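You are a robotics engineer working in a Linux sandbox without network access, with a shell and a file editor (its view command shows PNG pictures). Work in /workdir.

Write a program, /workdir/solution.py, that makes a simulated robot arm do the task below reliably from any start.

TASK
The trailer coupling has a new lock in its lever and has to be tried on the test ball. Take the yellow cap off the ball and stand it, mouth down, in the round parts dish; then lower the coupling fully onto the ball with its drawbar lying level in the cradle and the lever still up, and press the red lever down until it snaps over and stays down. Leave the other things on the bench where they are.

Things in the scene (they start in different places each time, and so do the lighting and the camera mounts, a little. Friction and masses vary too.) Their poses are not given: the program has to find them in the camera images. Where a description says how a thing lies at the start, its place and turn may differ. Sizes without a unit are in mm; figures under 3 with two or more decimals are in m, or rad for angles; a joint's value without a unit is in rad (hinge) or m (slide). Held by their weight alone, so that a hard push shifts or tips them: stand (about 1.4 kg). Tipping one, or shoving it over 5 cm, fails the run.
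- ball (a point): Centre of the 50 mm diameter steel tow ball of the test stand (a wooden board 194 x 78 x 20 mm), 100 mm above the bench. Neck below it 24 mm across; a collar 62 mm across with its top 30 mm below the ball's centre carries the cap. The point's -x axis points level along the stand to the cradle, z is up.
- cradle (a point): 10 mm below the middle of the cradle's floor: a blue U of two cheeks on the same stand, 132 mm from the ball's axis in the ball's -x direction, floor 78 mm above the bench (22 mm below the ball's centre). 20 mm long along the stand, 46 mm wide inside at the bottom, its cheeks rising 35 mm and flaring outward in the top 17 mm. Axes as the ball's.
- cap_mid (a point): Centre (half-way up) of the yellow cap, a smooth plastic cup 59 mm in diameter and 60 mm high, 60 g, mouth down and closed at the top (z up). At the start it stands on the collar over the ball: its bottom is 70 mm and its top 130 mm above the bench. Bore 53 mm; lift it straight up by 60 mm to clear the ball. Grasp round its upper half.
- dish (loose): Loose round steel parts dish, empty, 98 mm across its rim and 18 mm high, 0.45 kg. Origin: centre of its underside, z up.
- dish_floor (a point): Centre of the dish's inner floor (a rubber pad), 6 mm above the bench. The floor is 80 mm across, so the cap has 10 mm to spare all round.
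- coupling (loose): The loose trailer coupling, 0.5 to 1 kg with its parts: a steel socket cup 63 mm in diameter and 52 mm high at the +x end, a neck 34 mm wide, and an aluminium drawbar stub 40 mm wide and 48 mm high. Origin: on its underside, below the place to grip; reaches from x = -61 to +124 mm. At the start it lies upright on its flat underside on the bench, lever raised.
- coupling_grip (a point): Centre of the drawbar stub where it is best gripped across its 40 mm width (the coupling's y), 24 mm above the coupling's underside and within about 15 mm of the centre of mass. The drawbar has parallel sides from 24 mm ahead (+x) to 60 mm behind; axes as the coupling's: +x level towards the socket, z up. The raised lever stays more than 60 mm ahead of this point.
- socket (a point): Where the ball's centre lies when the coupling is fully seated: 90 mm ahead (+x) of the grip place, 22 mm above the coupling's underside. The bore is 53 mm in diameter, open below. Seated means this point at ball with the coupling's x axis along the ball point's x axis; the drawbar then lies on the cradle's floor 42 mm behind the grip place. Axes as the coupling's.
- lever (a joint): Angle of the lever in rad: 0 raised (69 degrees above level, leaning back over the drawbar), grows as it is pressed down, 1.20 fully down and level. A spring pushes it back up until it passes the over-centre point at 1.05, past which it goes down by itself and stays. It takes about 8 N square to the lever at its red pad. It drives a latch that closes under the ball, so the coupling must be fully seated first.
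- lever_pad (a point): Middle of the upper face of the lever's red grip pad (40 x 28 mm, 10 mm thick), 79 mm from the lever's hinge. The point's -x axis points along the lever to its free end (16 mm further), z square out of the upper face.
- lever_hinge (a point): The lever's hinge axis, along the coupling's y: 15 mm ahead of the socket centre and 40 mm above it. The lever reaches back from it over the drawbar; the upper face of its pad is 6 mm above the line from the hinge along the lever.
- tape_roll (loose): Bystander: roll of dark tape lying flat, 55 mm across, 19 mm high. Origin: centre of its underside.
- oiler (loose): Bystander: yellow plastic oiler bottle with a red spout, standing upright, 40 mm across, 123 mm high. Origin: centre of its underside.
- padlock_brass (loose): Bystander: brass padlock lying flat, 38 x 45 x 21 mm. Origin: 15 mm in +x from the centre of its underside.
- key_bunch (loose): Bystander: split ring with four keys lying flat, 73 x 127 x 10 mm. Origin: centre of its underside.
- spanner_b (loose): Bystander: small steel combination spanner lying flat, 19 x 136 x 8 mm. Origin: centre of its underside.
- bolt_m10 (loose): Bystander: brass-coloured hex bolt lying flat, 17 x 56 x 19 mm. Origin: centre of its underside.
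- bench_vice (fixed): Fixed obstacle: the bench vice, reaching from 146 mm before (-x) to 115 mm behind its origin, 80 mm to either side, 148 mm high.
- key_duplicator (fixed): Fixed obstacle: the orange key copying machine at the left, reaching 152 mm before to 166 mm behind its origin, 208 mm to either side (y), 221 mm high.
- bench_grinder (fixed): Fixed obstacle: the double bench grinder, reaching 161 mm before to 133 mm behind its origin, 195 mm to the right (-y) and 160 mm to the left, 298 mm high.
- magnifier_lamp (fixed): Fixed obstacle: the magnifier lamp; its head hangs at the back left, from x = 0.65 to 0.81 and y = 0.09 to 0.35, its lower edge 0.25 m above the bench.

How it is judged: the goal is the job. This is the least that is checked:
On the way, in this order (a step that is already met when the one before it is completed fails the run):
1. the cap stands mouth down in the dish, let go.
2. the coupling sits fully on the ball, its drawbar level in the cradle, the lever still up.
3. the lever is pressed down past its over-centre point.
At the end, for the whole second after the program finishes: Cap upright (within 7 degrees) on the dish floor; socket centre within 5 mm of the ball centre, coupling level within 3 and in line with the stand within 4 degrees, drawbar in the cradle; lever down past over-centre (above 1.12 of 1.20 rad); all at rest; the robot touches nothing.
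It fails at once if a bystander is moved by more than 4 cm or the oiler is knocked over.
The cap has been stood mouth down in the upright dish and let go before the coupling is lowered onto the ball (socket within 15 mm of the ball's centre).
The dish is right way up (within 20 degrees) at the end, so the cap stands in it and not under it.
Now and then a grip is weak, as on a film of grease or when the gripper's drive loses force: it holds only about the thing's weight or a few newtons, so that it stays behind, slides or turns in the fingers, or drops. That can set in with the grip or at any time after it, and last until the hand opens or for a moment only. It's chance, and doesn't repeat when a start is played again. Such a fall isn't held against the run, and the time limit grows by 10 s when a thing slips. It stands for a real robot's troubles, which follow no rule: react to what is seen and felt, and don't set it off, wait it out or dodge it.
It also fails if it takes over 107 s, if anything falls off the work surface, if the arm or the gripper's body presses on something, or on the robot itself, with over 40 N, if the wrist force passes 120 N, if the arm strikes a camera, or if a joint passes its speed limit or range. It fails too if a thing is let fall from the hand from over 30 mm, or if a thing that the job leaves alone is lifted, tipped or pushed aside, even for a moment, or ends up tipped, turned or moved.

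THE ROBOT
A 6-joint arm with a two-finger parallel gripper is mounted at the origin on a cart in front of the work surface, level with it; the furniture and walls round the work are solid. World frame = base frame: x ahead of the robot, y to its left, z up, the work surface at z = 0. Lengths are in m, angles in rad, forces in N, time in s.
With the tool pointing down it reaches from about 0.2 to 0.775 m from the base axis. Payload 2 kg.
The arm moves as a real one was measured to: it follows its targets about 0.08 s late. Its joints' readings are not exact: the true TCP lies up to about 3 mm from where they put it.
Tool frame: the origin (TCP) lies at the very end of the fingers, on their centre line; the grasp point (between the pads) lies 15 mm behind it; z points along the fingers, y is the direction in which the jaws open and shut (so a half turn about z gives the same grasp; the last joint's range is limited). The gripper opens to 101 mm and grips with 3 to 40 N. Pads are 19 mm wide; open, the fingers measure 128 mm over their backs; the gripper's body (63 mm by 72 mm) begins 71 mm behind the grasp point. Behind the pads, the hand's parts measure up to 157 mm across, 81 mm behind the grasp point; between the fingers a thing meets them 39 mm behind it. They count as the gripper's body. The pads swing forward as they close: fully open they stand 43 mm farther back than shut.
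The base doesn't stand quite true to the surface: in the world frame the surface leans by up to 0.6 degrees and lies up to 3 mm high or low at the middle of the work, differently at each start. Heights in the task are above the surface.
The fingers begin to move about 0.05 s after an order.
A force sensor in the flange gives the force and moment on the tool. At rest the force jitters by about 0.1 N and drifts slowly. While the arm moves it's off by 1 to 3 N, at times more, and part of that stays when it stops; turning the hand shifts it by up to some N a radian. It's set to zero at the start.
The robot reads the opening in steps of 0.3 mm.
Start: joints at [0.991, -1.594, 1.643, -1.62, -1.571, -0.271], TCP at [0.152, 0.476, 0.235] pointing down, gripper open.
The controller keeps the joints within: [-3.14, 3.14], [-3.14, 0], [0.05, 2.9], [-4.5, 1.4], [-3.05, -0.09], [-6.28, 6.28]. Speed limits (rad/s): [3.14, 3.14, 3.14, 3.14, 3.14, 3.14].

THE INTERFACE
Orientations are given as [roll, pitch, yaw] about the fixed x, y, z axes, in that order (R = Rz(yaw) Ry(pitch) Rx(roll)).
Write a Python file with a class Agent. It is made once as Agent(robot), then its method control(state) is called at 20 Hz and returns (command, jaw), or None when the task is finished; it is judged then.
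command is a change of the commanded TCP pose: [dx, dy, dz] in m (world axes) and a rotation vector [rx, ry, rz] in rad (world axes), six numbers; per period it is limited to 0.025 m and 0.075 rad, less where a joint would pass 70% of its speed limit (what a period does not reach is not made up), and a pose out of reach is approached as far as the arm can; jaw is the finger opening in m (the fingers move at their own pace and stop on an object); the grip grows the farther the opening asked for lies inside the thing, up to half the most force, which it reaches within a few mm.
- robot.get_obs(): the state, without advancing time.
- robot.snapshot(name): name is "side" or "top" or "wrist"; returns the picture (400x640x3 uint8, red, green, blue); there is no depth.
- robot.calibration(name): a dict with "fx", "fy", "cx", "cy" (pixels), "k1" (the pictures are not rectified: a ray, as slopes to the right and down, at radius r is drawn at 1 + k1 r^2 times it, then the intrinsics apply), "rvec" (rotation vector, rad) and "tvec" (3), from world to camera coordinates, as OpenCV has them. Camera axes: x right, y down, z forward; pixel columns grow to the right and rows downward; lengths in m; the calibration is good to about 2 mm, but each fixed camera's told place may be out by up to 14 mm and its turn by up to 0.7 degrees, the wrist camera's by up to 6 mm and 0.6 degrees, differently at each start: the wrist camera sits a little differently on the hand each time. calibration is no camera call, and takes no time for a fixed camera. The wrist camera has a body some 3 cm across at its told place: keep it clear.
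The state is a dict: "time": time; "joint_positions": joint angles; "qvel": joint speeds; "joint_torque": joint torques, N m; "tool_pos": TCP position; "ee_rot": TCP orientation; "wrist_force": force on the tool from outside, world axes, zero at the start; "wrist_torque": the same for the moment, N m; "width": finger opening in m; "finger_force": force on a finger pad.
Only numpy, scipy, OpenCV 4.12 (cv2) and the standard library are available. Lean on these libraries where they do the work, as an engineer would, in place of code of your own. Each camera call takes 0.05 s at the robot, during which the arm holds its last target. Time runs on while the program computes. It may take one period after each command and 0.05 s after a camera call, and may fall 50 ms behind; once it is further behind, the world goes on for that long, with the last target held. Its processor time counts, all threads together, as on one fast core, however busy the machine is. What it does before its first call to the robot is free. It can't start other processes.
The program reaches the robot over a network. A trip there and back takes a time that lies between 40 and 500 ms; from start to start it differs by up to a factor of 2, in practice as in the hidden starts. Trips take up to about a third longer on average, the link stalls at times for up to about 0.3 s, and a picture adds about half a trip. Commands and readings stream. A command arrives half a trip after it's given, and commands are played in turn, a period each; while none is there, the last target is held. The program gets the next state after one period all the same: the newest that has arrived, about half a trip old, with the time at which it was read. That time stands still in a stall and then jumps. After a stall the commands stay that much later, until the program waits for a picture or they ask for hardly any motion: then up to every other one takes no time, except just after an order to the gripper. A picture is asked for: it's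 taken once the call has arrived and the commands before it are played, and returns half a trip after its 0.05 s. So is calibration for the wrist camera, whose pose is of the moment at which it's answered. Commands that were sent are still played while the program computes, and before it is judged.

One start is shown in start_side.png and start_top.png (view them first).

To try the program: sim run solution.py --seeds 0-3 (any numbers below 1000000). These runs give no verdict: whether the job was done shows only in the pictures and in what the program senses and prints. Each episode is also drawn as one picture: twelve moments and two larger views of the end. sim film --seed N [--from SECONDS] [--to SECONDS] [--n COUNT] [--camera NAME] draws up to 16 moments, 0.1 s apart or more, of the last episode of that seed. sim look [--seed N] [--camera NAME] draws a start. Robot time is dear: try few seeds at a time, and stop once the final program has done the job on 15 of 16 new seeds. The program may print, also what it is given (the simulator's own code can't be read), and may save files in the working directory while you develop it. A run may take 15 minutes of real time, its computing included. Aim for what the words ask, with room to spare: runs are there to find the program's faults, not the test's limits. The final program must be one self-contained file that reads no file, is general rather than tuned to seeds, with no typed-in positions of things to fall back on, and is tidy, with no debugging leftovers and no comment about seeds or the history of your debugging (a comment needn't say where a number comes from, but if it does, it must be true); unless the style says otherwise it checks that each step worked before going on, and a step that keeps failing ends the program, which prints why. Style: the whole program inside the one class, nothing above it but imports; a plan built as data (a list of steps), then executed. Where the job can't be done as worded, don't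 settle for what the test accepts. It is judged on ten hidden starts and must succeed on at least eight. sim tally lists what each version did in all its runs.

View /workdir/start_side.png

View /workdir/start_top.png

```bash
cd /workdir; ls -la; sim --help; sim run --help; sim look --help; sim film --help; nproc; python3 -V
```

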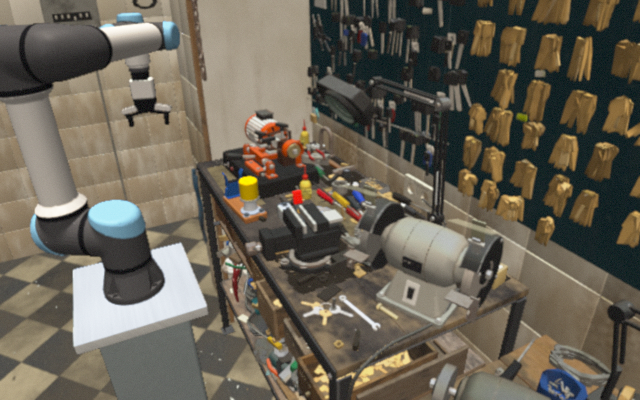

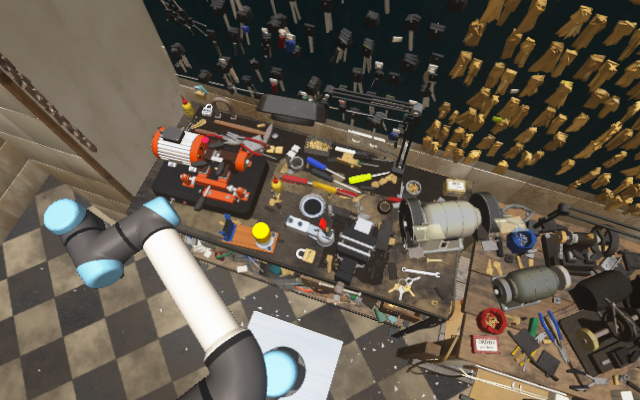

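```text
total 856
drwxr-xr-x  3 agent agent   4096 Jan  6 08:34 .
drwxr-xr-x 23 root  root    4096 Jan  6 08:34 ..
drwxr-xr-x  2 agent agent   4096 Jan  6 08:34 pics
-rw-r--r--  1 agent agent 451354 Jan  1  1970 start_side.png
-rw-r--r--  1 agent agent 406038 Jan  1  1970 start_top.png
usage: sim [-h] {run,look,film,tally} ...

positional arguments:
  {run,look,film,tally}

options:
  -h, --help            show this help message and exit
usage: sim run [-h] [--seeds SEEDS] [--film] program

positional arguments:
  program

options:
  -h, --help     show this help message and exit
  --seeds SEEDS
  --film
usage: sim look [-h] [--seed SEED] [--camera CAMERA]

options:
  -h, --help       show this help message and exit
  --seed SEED
  --camera CAMERA
usage: sim film [-h] [--seed SEED] [--from START] [--to STOP] [--n N]
                [--camera CAMERA]

options:
  -h, --help       show this help message and exit
  --seed SEED
  --from START
  --to STOP
  --n N
  --camera CAMERA
4
Python 3.13.15
```

```bash
cd /workdir; for s in 0 1 2 3 4 5; do sim look --seed $s --camera top; done; sim look --seed 0 --camera wrist; sim look --seed 0; ls -la pics; python3 -c "import cv2,scipy,matplotlib;print(1)"
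```

```text
picture: /workdir/pics/look_1.png
picture: /workdir/pics/look_2.png
picture: /workdir/pics/look_3.png
picture: /workdir/pics/look_4.png
picture: /workdir/pics/look_5.png
picture: /workdir/pics/look_6.png
picture: /workdir/pics/look_7.png
picture: /workdir/pics/look_8.png
total 3260
drwxr-xr-x 2 agent agent   4096 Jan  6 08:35 .
drwxr-xr-x 3 agent agent   4096 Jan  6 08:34 ..
-rw-r--r-- 1 agent agent 418109 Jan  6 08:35 look_1.png
-rw-r--r-- 1 agent agent 420457 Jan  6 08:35 look_2.png
-rw-r--r-- 1 agent agent 426739 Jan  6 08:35 look_3.png
-rw-r--r-- 1 agent agent 421975 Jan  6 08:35 look_4.png
-rw-r--r-- 1 agent agent 416676 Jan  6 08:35 look_5.png
-rw-r--r-- 1 agent agent 420888 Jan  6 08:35 look_6.png
-rw-r--r-- 1 agent agent 344845 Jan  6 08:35 look_7.png
-rw-r--r-- 1 agent agent 441049 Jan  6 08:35 look_8.png
Traceback (most recent call last):
  File "<string>", line 1, in <module>
    import cv2,scipy,matplotlib;print(1)
    ^^^^^^^^^^^^^^^^^^^^^^^^^^^
ModuleNotFoundError: No module named 'matplotlib'
```

```bash
cd /workdir; python3 -c "
import cv2,numpy as np
ims=[cv2.resize(cv2.imread(f'pics/look_{i}.png')[130:300,180:420],None,fx=2.7,fy=2.7,interpolation=cv2.INTER_CUBIC) for i in range(1,7)]
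cv2.imwrite('m.png',np.vstack([np.hstack(ims[:3]),np.hstack(ims[3:])]))"
```

View /workdir/m.png

View /workdir/pics/look_7.png

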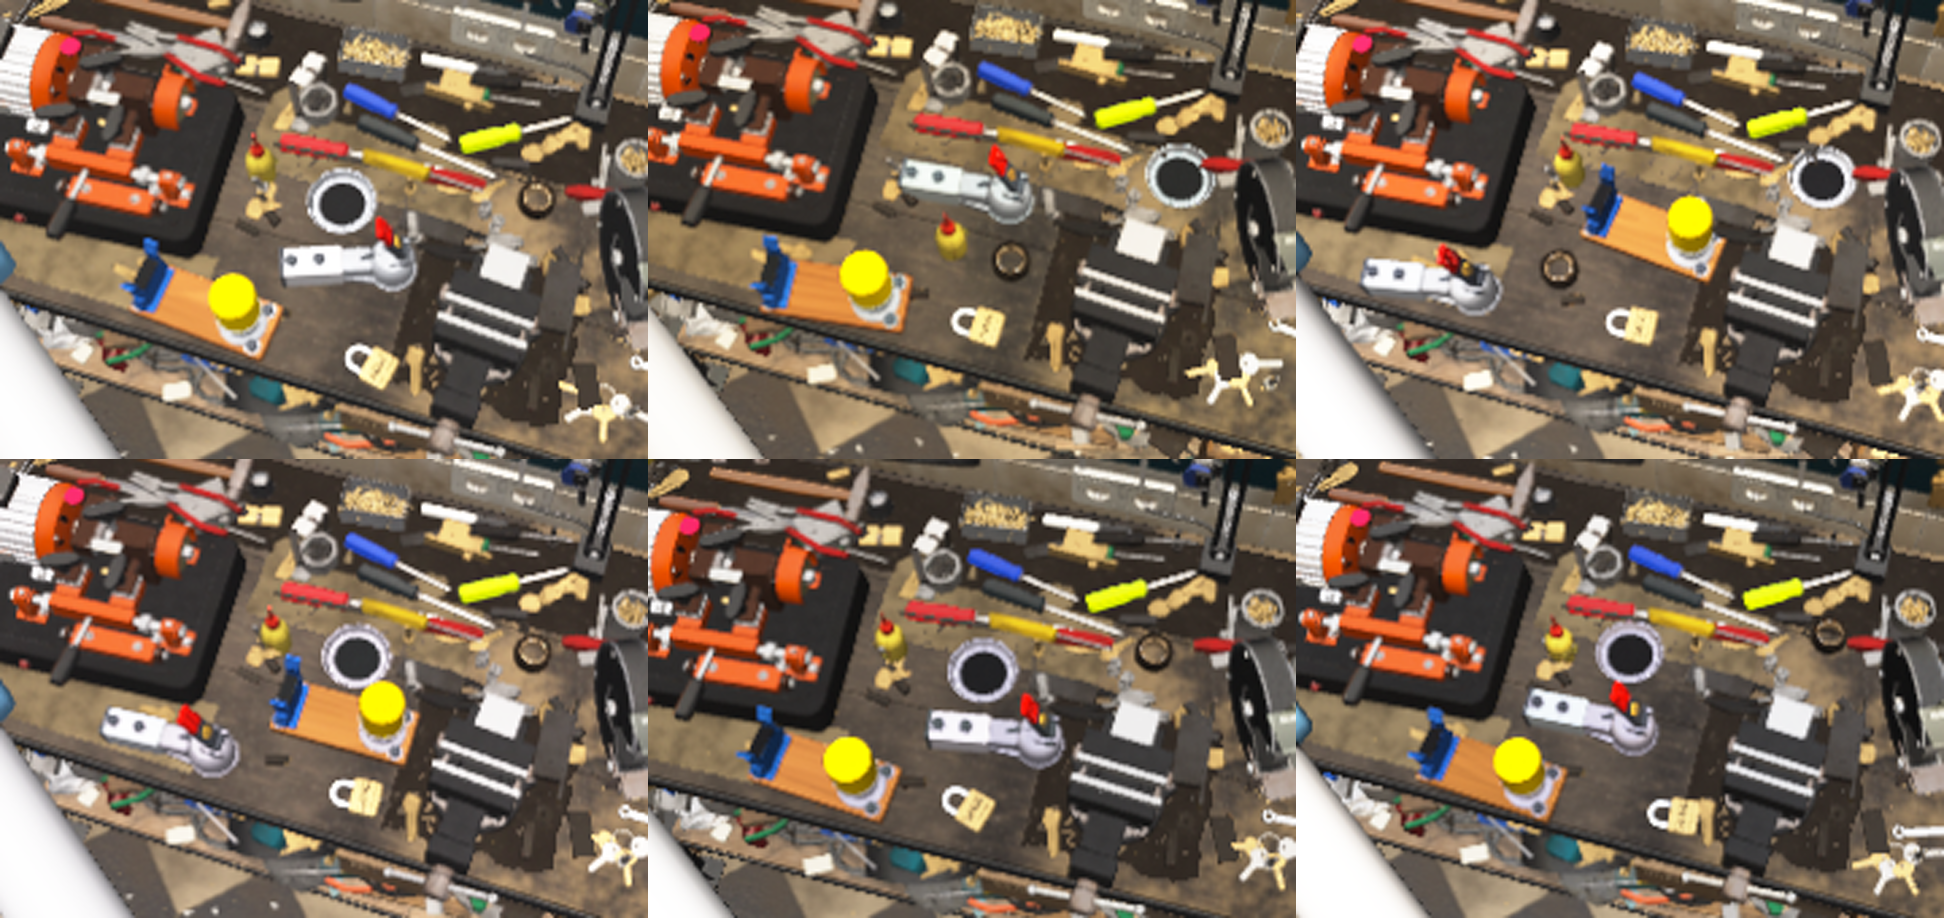

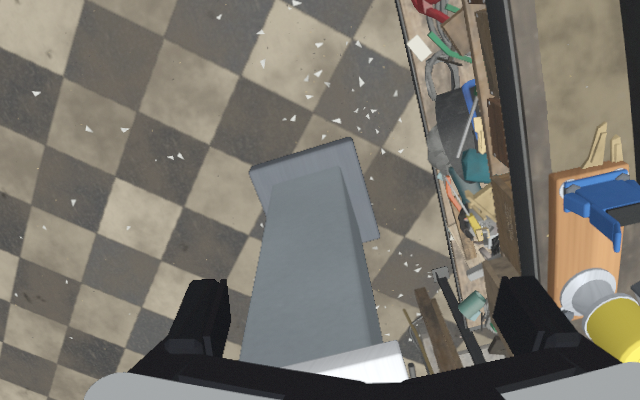

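```bash
cd /workdir; mkdir -p dev; cat > dev/p0.py <<'E'
import numpy as np, cv2
from scipy.spatial.transform import Rotation as R
class Agent:
    def __init__(s, robot):
        s.r=robot
        o=robot.get_obs(); print(o)
        for n in ('top','side','wrist'):
            c=robot.calibration(n); print(n,c)
            Rc=R.from_rotvec(c['rvec']).as_matrix(); p=-Rc.T@np.array(c['tvec']); print(p,Rc.T)
        Rt=R.from_euler('xyz',o['ee_rot']).as_matrix() if np.size(o['ee_rot'])==3 else np.array(o['ee_rot'])
        print(Rt, Rt.T@(p-o['tool_pos']), Rt.T@Rc.T)
        print(robot.get_obs()['time'])
    def control(s,st):
        print(st['time']); return None
E
sim run dev/p0.py --seeds 0; for s in $(seq 6 23); do sim look --seed $s --camera top; done | tail -1;  python3 -c "
import cv2,numpy as np
ims=[cv2.resize(cv2.imread(f'pics/look_{i}.png')[150:290,190:410],None,fx=1.5,fy=1.5,interpolation=cv2.INTER_CUBIC) for i in range(9,27)]
cv2.imwrite('m.png',np.vstack([np.hstack(ims[i:i+6]) for i in (0,6,12)]))"
```

View /workdir/m.png

```text
seed 0: ran (1.45 s)
  peaks (forces smoothed over 0.04 s; joint_speed as a share of its limit): {'wrist_N': 0.04, 'joint_speed': 0.0}
  printed:
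    {'time': 0.0, 'joint_positions': array([ 0.990696, -1.5939  ,  1.6434  , -1.6203  , -1.5708  , -0.271308]), 'qvel': array([ 0.00087714, -0.00049205, -0.00120697, -0.00067816, -0.00116237,
            0.00038019]), 'joint_torque': array([ 3.42900396e-02, -2.17308736e+01, -2.24873512e+01, -2.43295162e+00,
           -1.19664715e-02,  1.71764902e-02]), 'tool_pos': array([0.15194753, 0.47634577, 0.23499387]), 'ee_rot': array([ 3.14158813e+00, -2.55445470e-06,  1.26200400e+00]), 'wrist_force': array([0., 0., 0.]), 'wrist_torque': array([-8.06386705e-05, -1.13461186e-03,  6.86338511e-04]), 'finger_force': 0.0, 'width': 0.10082}
    top {'fx': 371.7845438664017, 'fy': 371.7845438664017, 'cx': 322.744044006053, 'cy': 203.07294837137312, 'k1': -0.039180629751413704, 'rvec': array([ 2.22245167, -1.66868213,  0.3527743 ]), 'tvec': array([-0.10594323,  0.56566263,  1.18115686])}
    [ 0.06123596 -0.09881889  1.30874547] [[ 0.2799332  -0.87599098  0.39278138]
     [-0.96000829 -0.25345303  0.11893545]
     [-0.00463475 -0.41036736 -0.91190852]]
    side {'fx': 445.1257753551945, 'fy': 445.1257753551945, 'cx': 324.06285993707223, 'cy': 198.66071424654365, 'k1': -0.06927037062124501, 'rvec': array([ 1.97530735, -0.49225919,  0.26534551]), 'tvec': array([-0.47256638,  0.23048934,  1.11059167])}
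    [ 0.0345795  -1.02262006  0.68037537] [[ 0.89139265 -0.22317576  0.39447651]
     [-0.45220992 -0.37952516  0.80713496]
     [-0.0304192  -0.89786036 -0.43922823]]
    wrist {'fx': 426.97806320251436, 'fy': 426.97806320251436, 'cx': 313.84200680996946, 'cy': 200.1008982141658, 'k1': -0.08579661586592044, 'rvec': array([-2.6767269 ,  0.41549817,  0.09480719]), 'tvec': array([0.01690678, 0.3690767 , 0.62319966])}
    [0.16614034 0.57470866 0.4086424 ] [[ 0.95281658 -0.27430474 -0.1299903 ]
     [-0.30354094 -0.86363694 -0.40248495]
     [-0.00186089  0.42295171 -0.90615031]]
    [[ 3.03908307e-01  9.52701286e-01  5.08560947e-06]
     [ 9.52701286e-01 -3.03908307e-01  1.05898434e-06]
     [ 2.55445470e-06  4.52323254e-06 -1.00000000e+00]] [ 0.09802421 -0.01637101 -0.17364836] [[ 3.85021381e-04 -9.06150429e-01 -4.22955379e-01]
     [ 9.99998186e-01  1.13787459e-03 -1.52750124e-03]
     [ 1.86541608e-03 -4.22954023e-01  9.06149223e-01]]
    0.075
    0.075
1 run
picture: /workdir/pics/look_26.png
```

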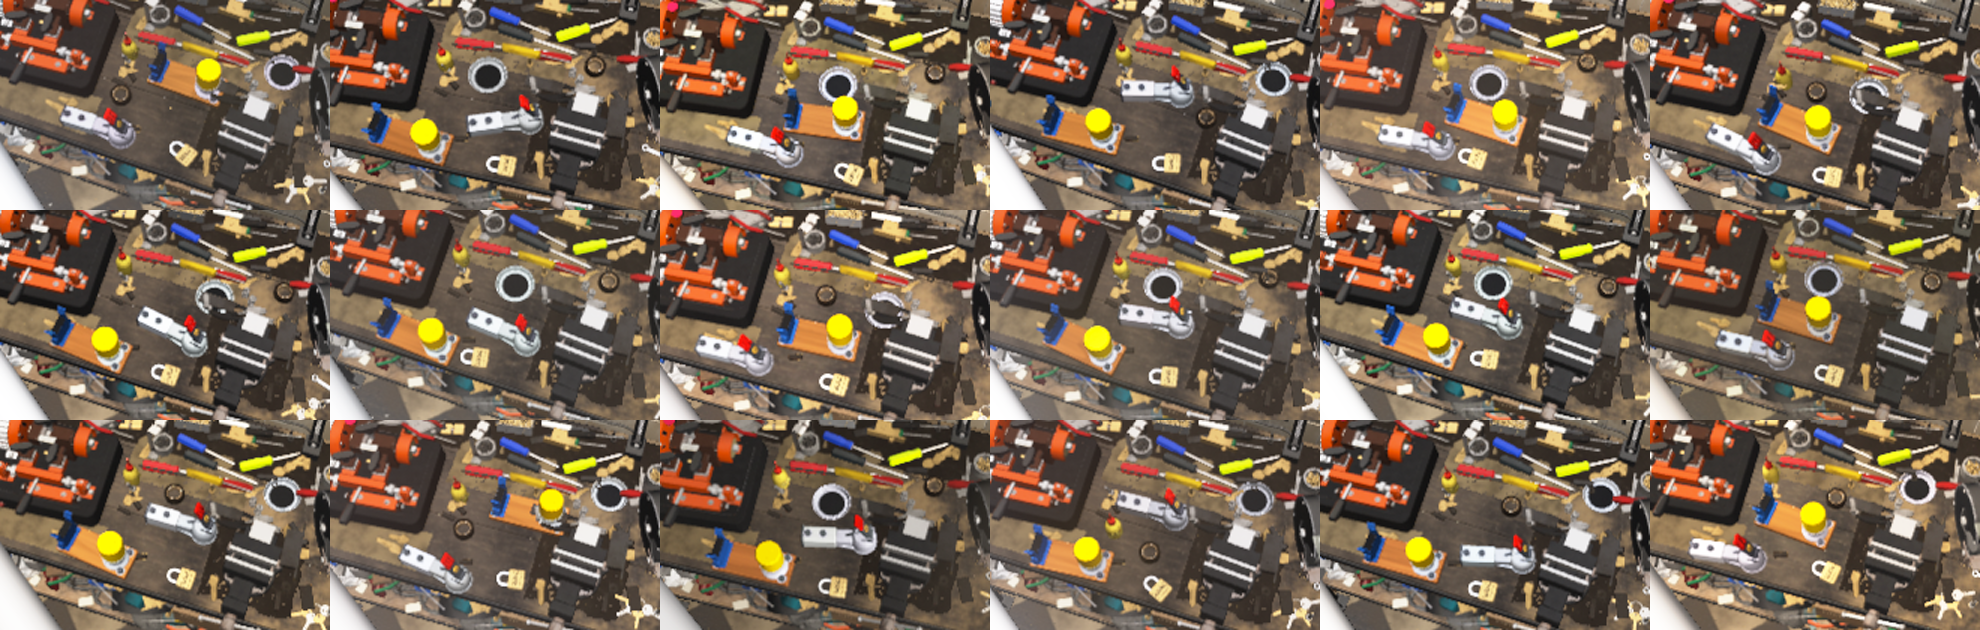

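```bash
cd /workdir; cat > dev/ortho.py <<'E'
import cv2,numpy as np
K=np.array([[371.78,0,322.74],[0,371.78,203.07],[0,0,1]]);rv=np.array([ 2.22245167, -1.66868213,  0.3527743 ]);tv=np.array([-0.10594323,  0.56566263,  1.18115686])
im=cv2.imread('pics/look_1.png')
xs=np.arange(0.95,0.2,-0.001);ys=np.arange(0.75,-0.55,-0.001)
X,Y=np.meshgrid(xs,ys,indexing='ij');P=np.stack([X,Y,0*X],-1).reshape(-1,3)
uv=cv2.projectPoints(P,rv,tv,K,np.array([-0.039,0,0,0]))[0].reshape(*X.shape,2).astype(np.float32)
o=cv2.remap(im,uv,None,cv2.INTER_CUBIC)
for x in np.arange(.3,.95,.1): r=int((.95-x)*1000);cv2.line(o,(0,r),(1300,r),(0,255,0));cv2.putText(o,f'{x:.1f}',(0,r),0,.5,(0,255,255))
for y in np.arange(-.5,.75,.1): r=int((.75-y)*1000);cv2.line(o,(r,0),(r,800),(0,255,0));cv2.putText(o,f'{y:.1f}',(r,15),0,.5,(0,255,255))
cv2.imwrite('m.png',o)
E
python3 dev/ortho.py
```

View /workdir/m.png

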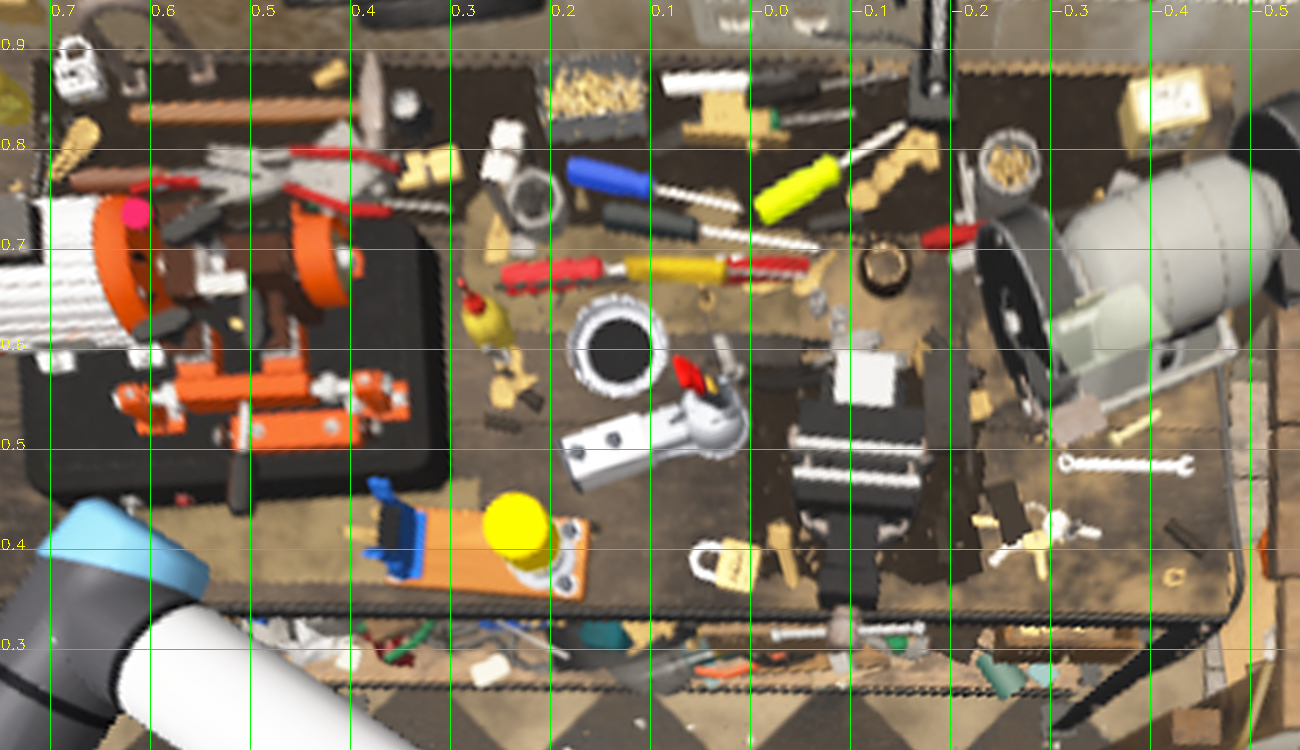

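```bash
cd /workdir; mkdir -p data; cat > dev/p1.py <<'E'
import numpy as np, cv2, pickle
from scipy.spatial.transform import Rotation as R
class Agent:
    def __init__(s, robot):
        s.r=robot; s.st=robot.get_obs(); s.p=s.st['tool_pos'].copy(); s.R=R.from_euler('xyz',s.st['ee_rot']); s.jaw=.101
        s.d={'cal':{n:robot.calibration(n) for n in('top','side','wrist')},'st0':s.st,'v':[]}
        s.d['top']=robot.snapshot('top'); s.d['side']=robot.snapshot('side')
        s.g=s.run()
    def move(s,p,yaw):
        p=np.array(p);Rg=R.from_euler('xyz',[np.pi,0,np.radians(yaw)]);dp=p-s.p;dr=(Rg*s.R.inv()).as_rotvec()
        n=int(max(np.linalg.norm(dp)/.012,np.linalg.norm(dr)/.045,4))+1
        u=(1-np.cos(np.linspace(0,np.pi,n+1)))/2
        for k in np.diff(u): yield np.r_[dp*k,dr*k]
        s.p=p;s.R=Rg
    def wait(s,n):
        for i in range(n): yield np.zeros(6)
    def shot(s):
        t=s.st['time'];im=s.r.snapshot('wrist');c=s.r.calibration('wrist');o=s.r.get_obs()
        s.d['v'].append((im,c,o)); print(round(t,2),round(o['time'],2),(o['tool_pos']-s.p).round(5),o['width'],o['wrist_force'].round(2))
    def run(s):
        s.shot()
        for w in (.08,.059,.04,.02,0):
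            s.jaw=w; yield from s.wait(12); s.shot()
        s.jaw=.101
        for p,y in (([.36,.28,.235],90),([.36,.25,.235],135),([.36,.25,.235],180),([.45,.1,.235],180),([.45,.1,.235],135),([.52,.12,.235],90),([.52,.12,.17],90),([.55,-.05,.235],135),([.45,.1,.235],60),([.38,.28,.235],60),([.38,.28,.15],90)):
            yield from s.move(p,y); yield from s.wait(6); s.shot()
        pickle.dump(s.d,open('data/a_%.3f.pk'%s.d['cal']['top']['fx'],'wb')); print(s.d['cal']['top']['fx'])
    def control(s,st):
        s.st=st;c=next(s.g,None)
        return None if c is None else (c,s.jaw)
E
sim run dev/p1.py --seeds 0; sim run dev/p1.py --seeds 11 | tail -22; ls data
```

```text
seed 0: ran (25.67 s)
  peaks (forces smoothed over 0.04 s; joint_speed as a share of its limit): {'wrist_N': 3.04, 'joint_speed': 0.59}
  printed:
    0.67 1.12 [0. 0. 0.] 0.10082 [-0.1   0.18 -0.  ]
    1.72 2.15 [0. 0. 0.] 0.080088 [ 0.14  0.19 -0.34]
    2.74 3.17 [0. 0. 0.] 0.059072000000000006 [ 0.08  0.15 -0.28]
    3.78 4.22 [0. 0. 0.] 0.040044 [0.34 0.32 0.05]
    4.82 5.25 [0. 0. 0.] 0.019880000000000002 [-0.09 -0.1  -0.13]
    5.85 6.28 [0. 0. 0.] -0.0 [-0.2   0.24 -0.26]
    7.78 8.22 [-0. -0. -0.] 0.10082 [-2.02  0.68 -0.12]
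    9.41 9.86 [ 0. -0.  0.] 0.10082 [-6.13 -1.63 -0.46]
    11.07 11.49 [ 0. -0.  0.] 0.10082 [-7.34 -6.19 -0.36]
    12.54 12.97 [-0.  0. -0.] 0.10082 [-6.91 -6.13  0.14]
    14.18 14.6 [-0.e+00  0.e+00 -1.e-05] 0.10082 [-6.24 -1.38  0.17]
    15.79 16.24 [-0. -0.  0.] 0.10082 [-2.62  0.37 -0.06]
    16.84 17.27 [-0. -0. -0.] 0.10082 [-1.82  0.09  0.46]
    18.48 18.93 [-0. -0. -0.] 0.10082 [-6.06 -1.74  0.17]
    20.73 21.18 [-0.  0. -0.] 0.10082 [ 1.19 -0.35  0.1 ]
    22.32 22.77 [-0.e+00 -0.e+00 -1.e-05] 0.10082 [ 1.33 -0.39 -0.23]
    23.68 24.06 [-0.e+00 -0.e+00 -1.e-05] 0.10082 [-2.29 -0.14  0.25]
    371.7845438664017
seed 0 drawn, picture: /workdir/pics/film_2_0.png
1 run
  peaks (forces smoothed over 0.04 s; joint_speed as a share of its limit): {'wrist_N': 2.55, 'joint_speed': 0.6}
  printed:
    0.62 1.06 [ 1.e-05 -0.e+00  0.e+00] 0.10082 [0.14 0.05 0.08]
    1.67 2.11 [ 1.e-05 -0.e+00  0.e+00] 0.080088 [-0.1   0.    0.27]
    2.69 3.15 [0. 0. 0.] 0.059072000000000006 [ 0.11 -0.07  0.  ]
    3.75 4.17 [ 1.e-05 -0.e+00  0.e+00] 0.040044 [ 0.04 -0.25  0.32]
    4.78 5.22 [ 1.e-05 -0.e+00  0.e+00] 0.019880000000000002 [ 0.04 -0.21  0.04]
    5.82 6.27 [0. 0. 0.] -0.0 [-0.01 -0.09  0.26]
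    7.76 8.21 [ 0. -0. -0.] 0.10082 [ 0.32 -0.1  -0.12]
    9.43 9.87 [ 0. -0. -0.] 0.10082 [1.61 1.28 0.59]
    11.07 11.53 [ 0. -0. -0.] 0.10082 [2.03 1.7  0.46]
    12.57 13.03 [ 0.e+00 -0.e+00 -1.e-05] 0.10082 [ 1.83  2.23 -0.08]
    14.23 14.68 [ 0.e+00 -1.e-05  0.e+00] 0.10082 [1.38 1.21 0.8 ]
    15.88 16.32 [ 0.e+00 -0.e+00 -1.e-05] 0.10082 [ 0.18 -0.44  0.48]
    16.93 17.37 [ 0. -0. -0.] 0.10082 [ 0.09 -0.15  0.63]
    18.57 19.01 [ 0.  0. -0.] 0.10082 [1.58 1.13 0.3 ]
    20.81 21.25 [ 0.e+00 -1.e-05  0.e+00] 0.10082 [-0.36 -0.11  0.46]
    22.4 22.84 [ 0. -0.  0.] 0.10082 [-0.07 -0.42  0.25]
    23.74 24.18 [ 0. -0. -0.] 0.10082 [ 0.1  -0.04  0.68]
    371.7845438664017
seed 11 drawn, picture: /workdir/pics/film_3_11.png
1 run
a_371.785.pk
```

```bash
cd /workdir; mv data/a_371.785.pk data/a11.pk; python3 -c "
import cv2,numpy as np,pickle
from scipy.spatial.transform import Rotation as R
d=pickle.load(open('data/a11.pk','rb'));print(d['cal'])
ims=[v[0][...,::-1] for v in d['v']];ims.append(d['top'][...,::-1])
cv2.imwrite('m.png',np.vstack([np.hstack(ims[i:i+3]) for i in (6,9,12,15)]))
cv2.imwrite('m2.png',np.vstack([np.hstack(ims[i:i+3]) for i in (0,3)]))
for im,c,o in d['v'][5:]:
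  Rc=R.from_rotvec(c['rvec']).as_matrix(); p=-Rc.T@np.array(c['tvec']);Rt=R.from_euler('xyz',o['ee_rot']).as_matrix()
  print((Rt.T@(p-o['tool_pos'])).round(5),R.from_matrix(Rt.T@Rc.T).as_rotvec().round(5))
"
```

View /workdir/m.png

View /workdir/m2.png

```text
{'top': {'fx': 371.7845438664017, 'fy': 371.7845438664017, 'cx': 322.744044006053, 'cy': 203.07294837137312, 'k1': -0.039180629751413704, 'rvec': array([ 2.22402518, -1.65345362,  0.37497758]), 'tvec': array([-0.11229405,  0.54031788,  1.17371527])}, 'side': {'fx': 445.1257753551945, 'fy': 445.1257753551945, 'cx': 324.06285993707223, 'cy': 198.66071424654365, 'k1': -0.06927037062124501, 'rvec': array([ 1.98168013, -0.42291012,  0.29640871]), 'tvec': array([-0.47930184,  0.23034944,  1.1152153 ])}, 'wrist': {'fx': 426.97806320251436, 'fy': 426.97806320251436, 'cx': 313.84200680996946, 'cy': 200.1008982141658, 'k1': -0.08579661586592044, 'rvec': array([-2.6767267 ,  0.41549873,  0.09480724]), 'tvec': array([0.01690471, 0.36907884, 0.62319531])}}
[ 0.09802 -0.01636 -0.17364] [-0.34108 -0.34383  1.54274]
[ 0.09803 -0.01637 -0.17365] [-0.34108 -0.34382  1.54274]
[ 0.09802 -0.01637 -0.17365] [-0.34109 -0.34382  1.54275]
[ 0.09802 -0.01637 -0.17365] [-0.34109 -0.34383  1.54275]
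[ 0.09803 -0.01637 -0.17365] [-0.34108 -0.34384  1.54273]
[ 0.09803 -0.01636 -0.17364] [-0.34108 -0.34382  1.54274]
[ 0.09802 -0.01637 -0.17365] [-0.34109 -0.34382  1.54274]
[ 0.09802 -0.01637 -0.17365] [-0.34109 -0.34382  1.54275]
[ 0.09802 -0.01637 -0.17364] [-0.34109 -0.34383  1.54274]
[ 0.09803 -0.01637 -0.17364] [-0.34108 -0.34383  1.54273]
[ 0.09803 -0.01637 -0.17364] [-0.34108 -0.34383  1.54274]
[ 0.09803 -0.01637 -0.17364] [-0.34108 -0.34383  1.54273]
```

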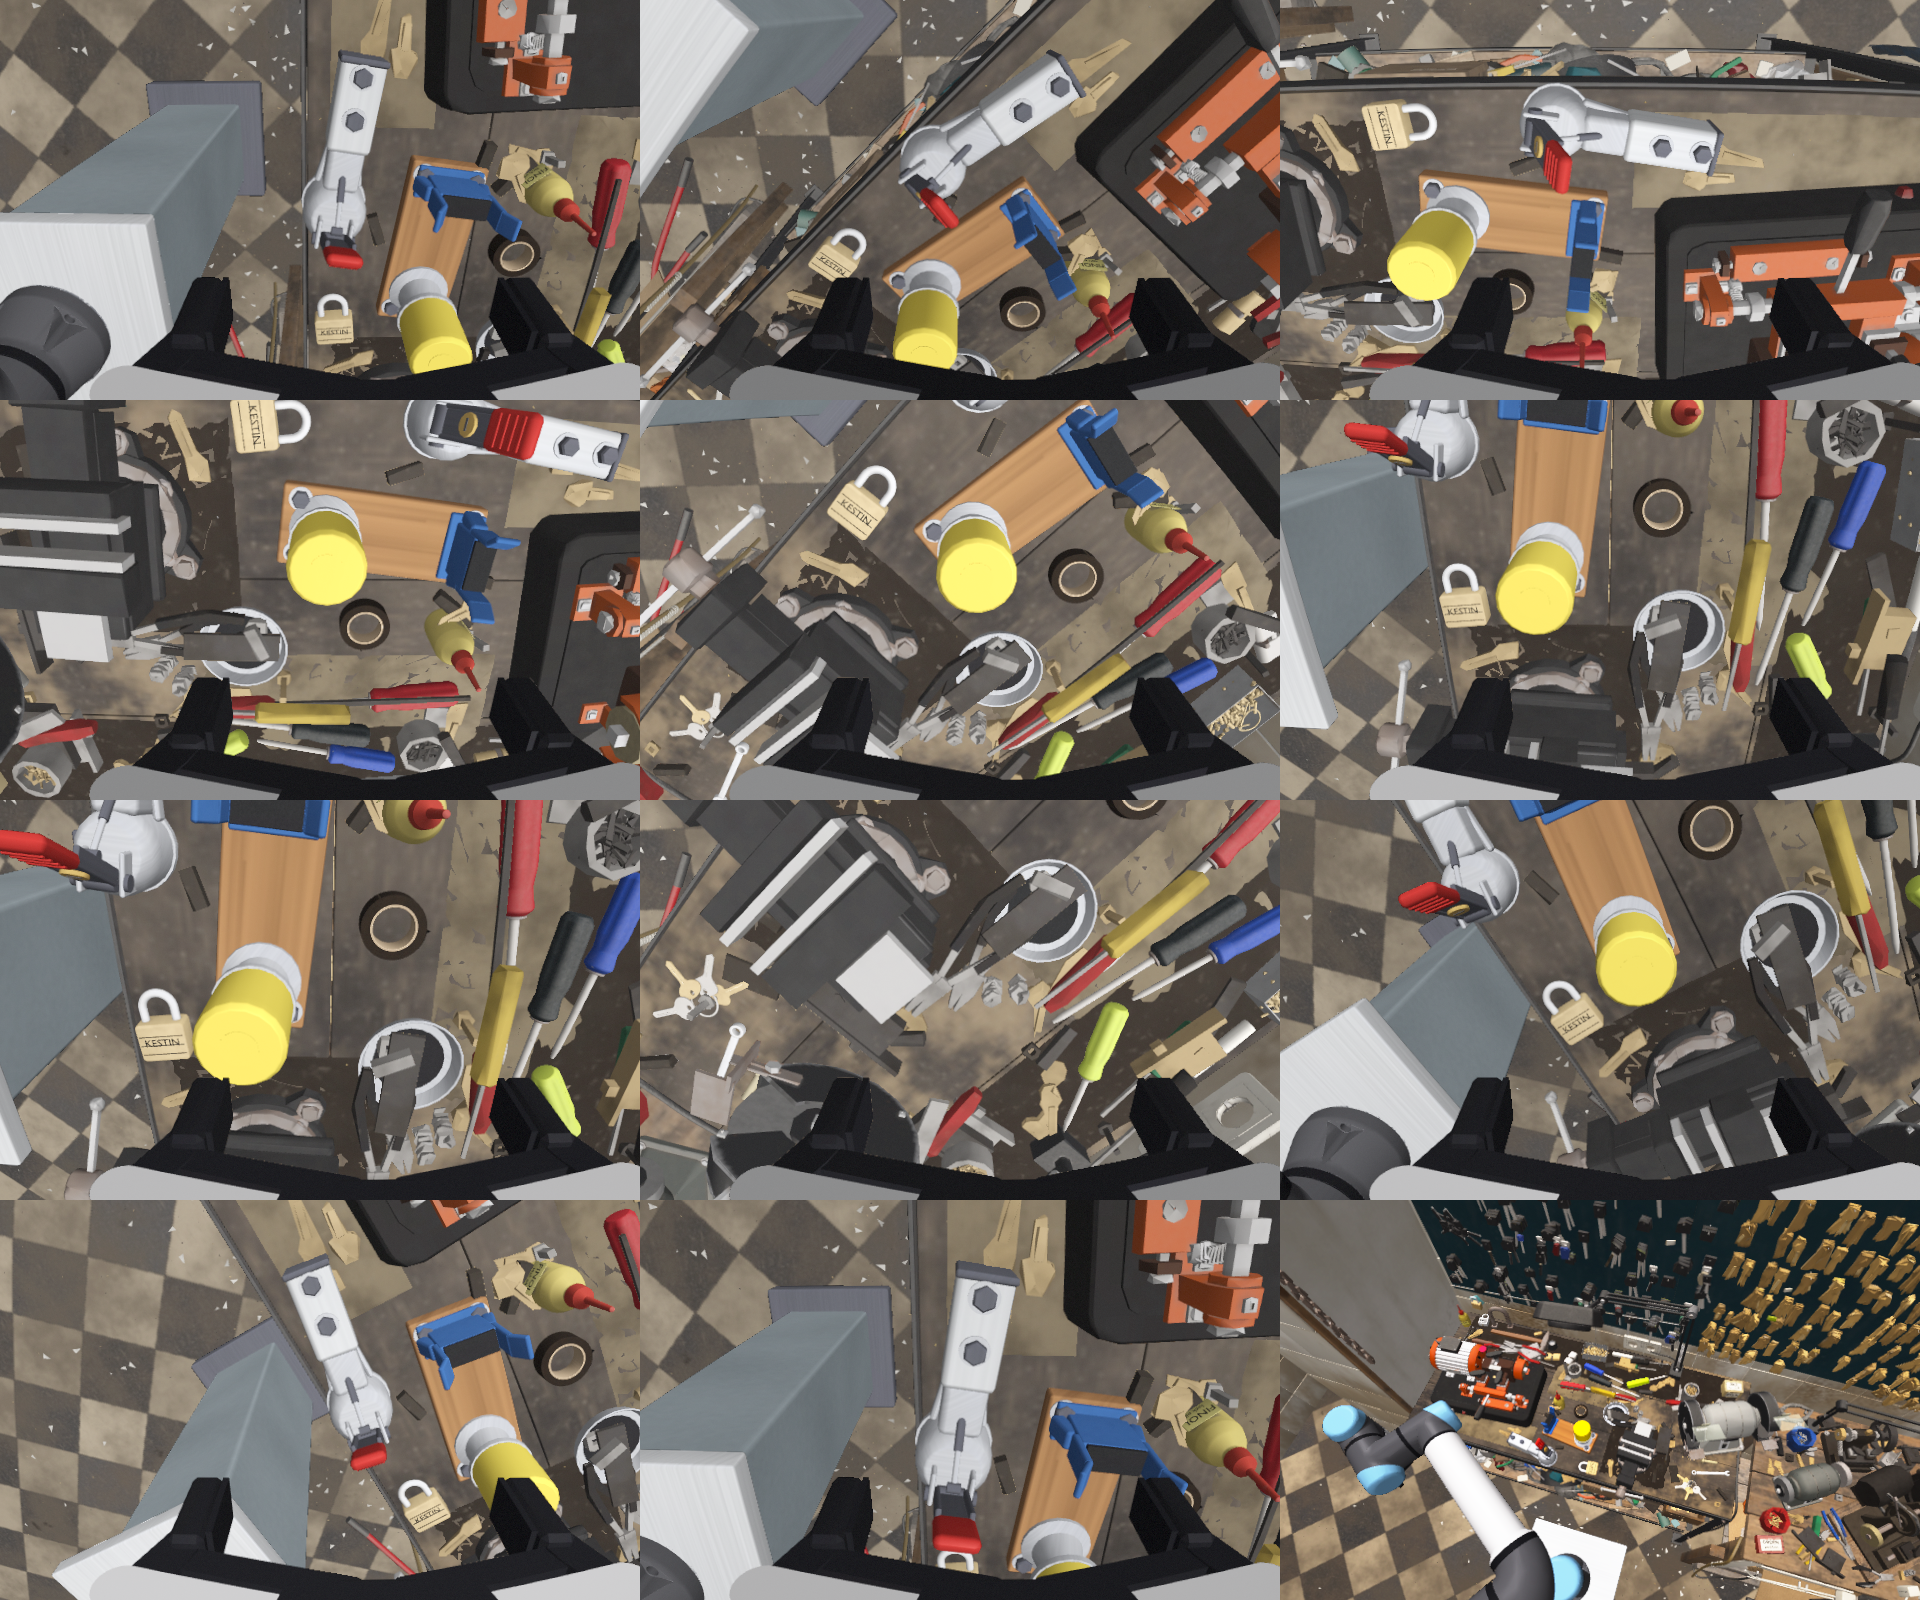

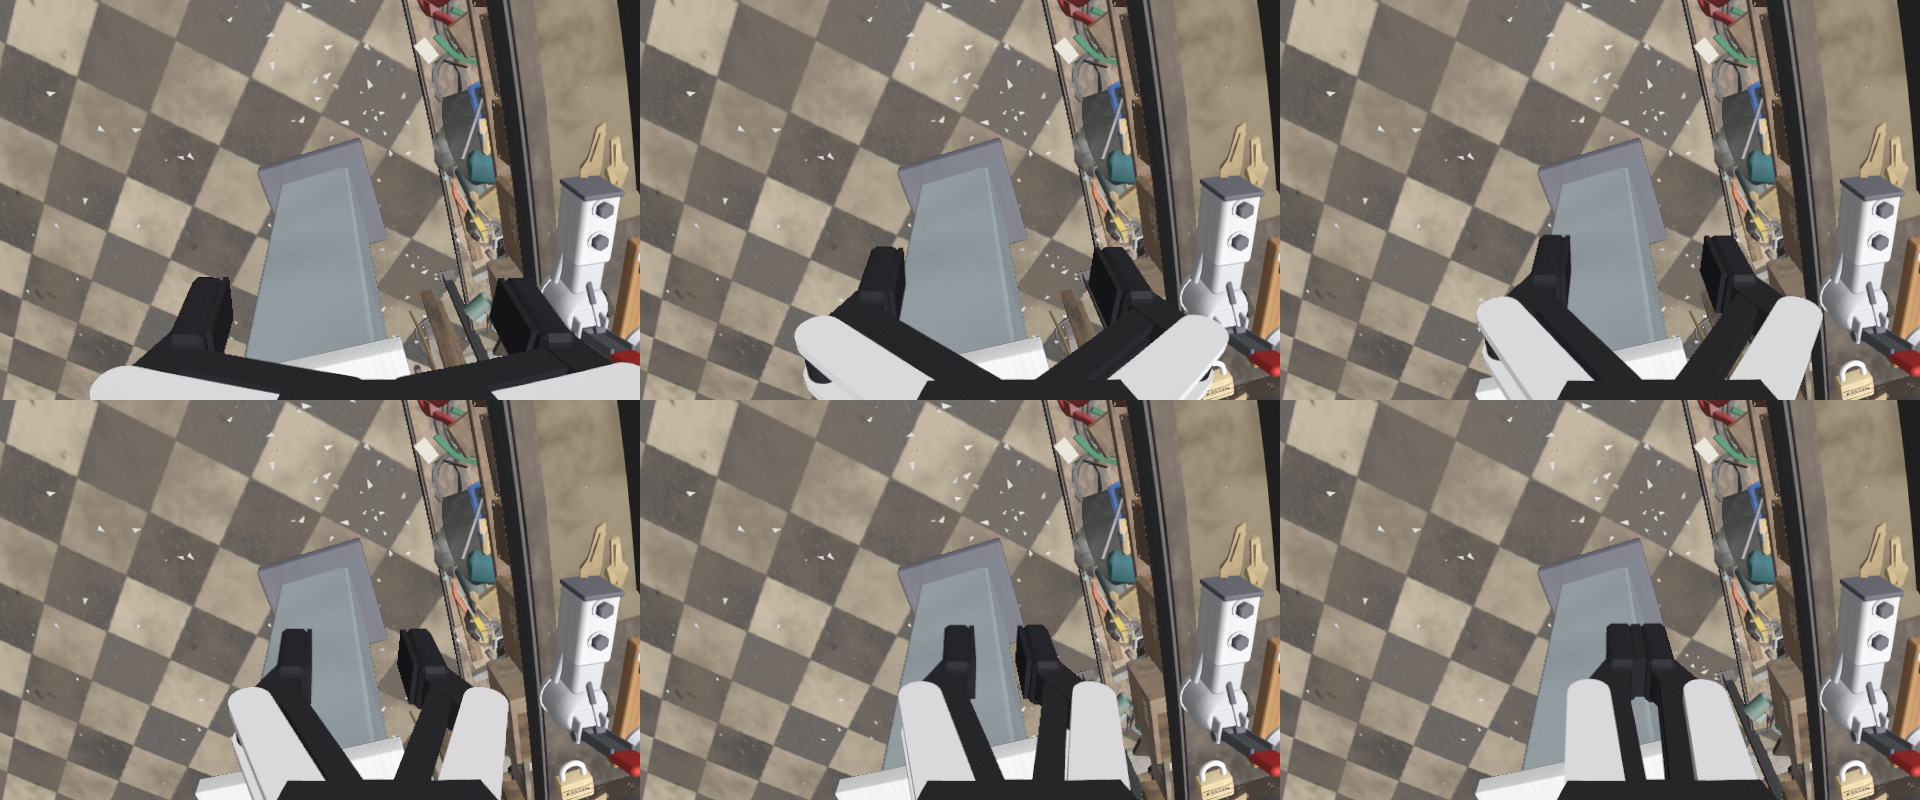

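```bash
cd /workdir; python3 -c "
import cv2,numpy as np,pickle
d=pickle.load(open('data/a11.pk','rb'))
ims=[v[0][...,::-1] for v in d['v']]
def z(i,x,y,w=200,h=300): return cv2.resize(ims[i][y:y+h,x:x+w],None,fx=3.2,fy=3.2,interpolation=cv2.INTER_CUBIC)
cv2.imwrite('m.png',np.vstack([np.hstack([z(16,240,50,160),z(16,380,100,180),z(8,230,50,260)]),np.hstack([z(9,270,0,300,230),z(13,330,0,150,230),z(15,270,50,150,230)])]))
"
```

View /workdir/m.png

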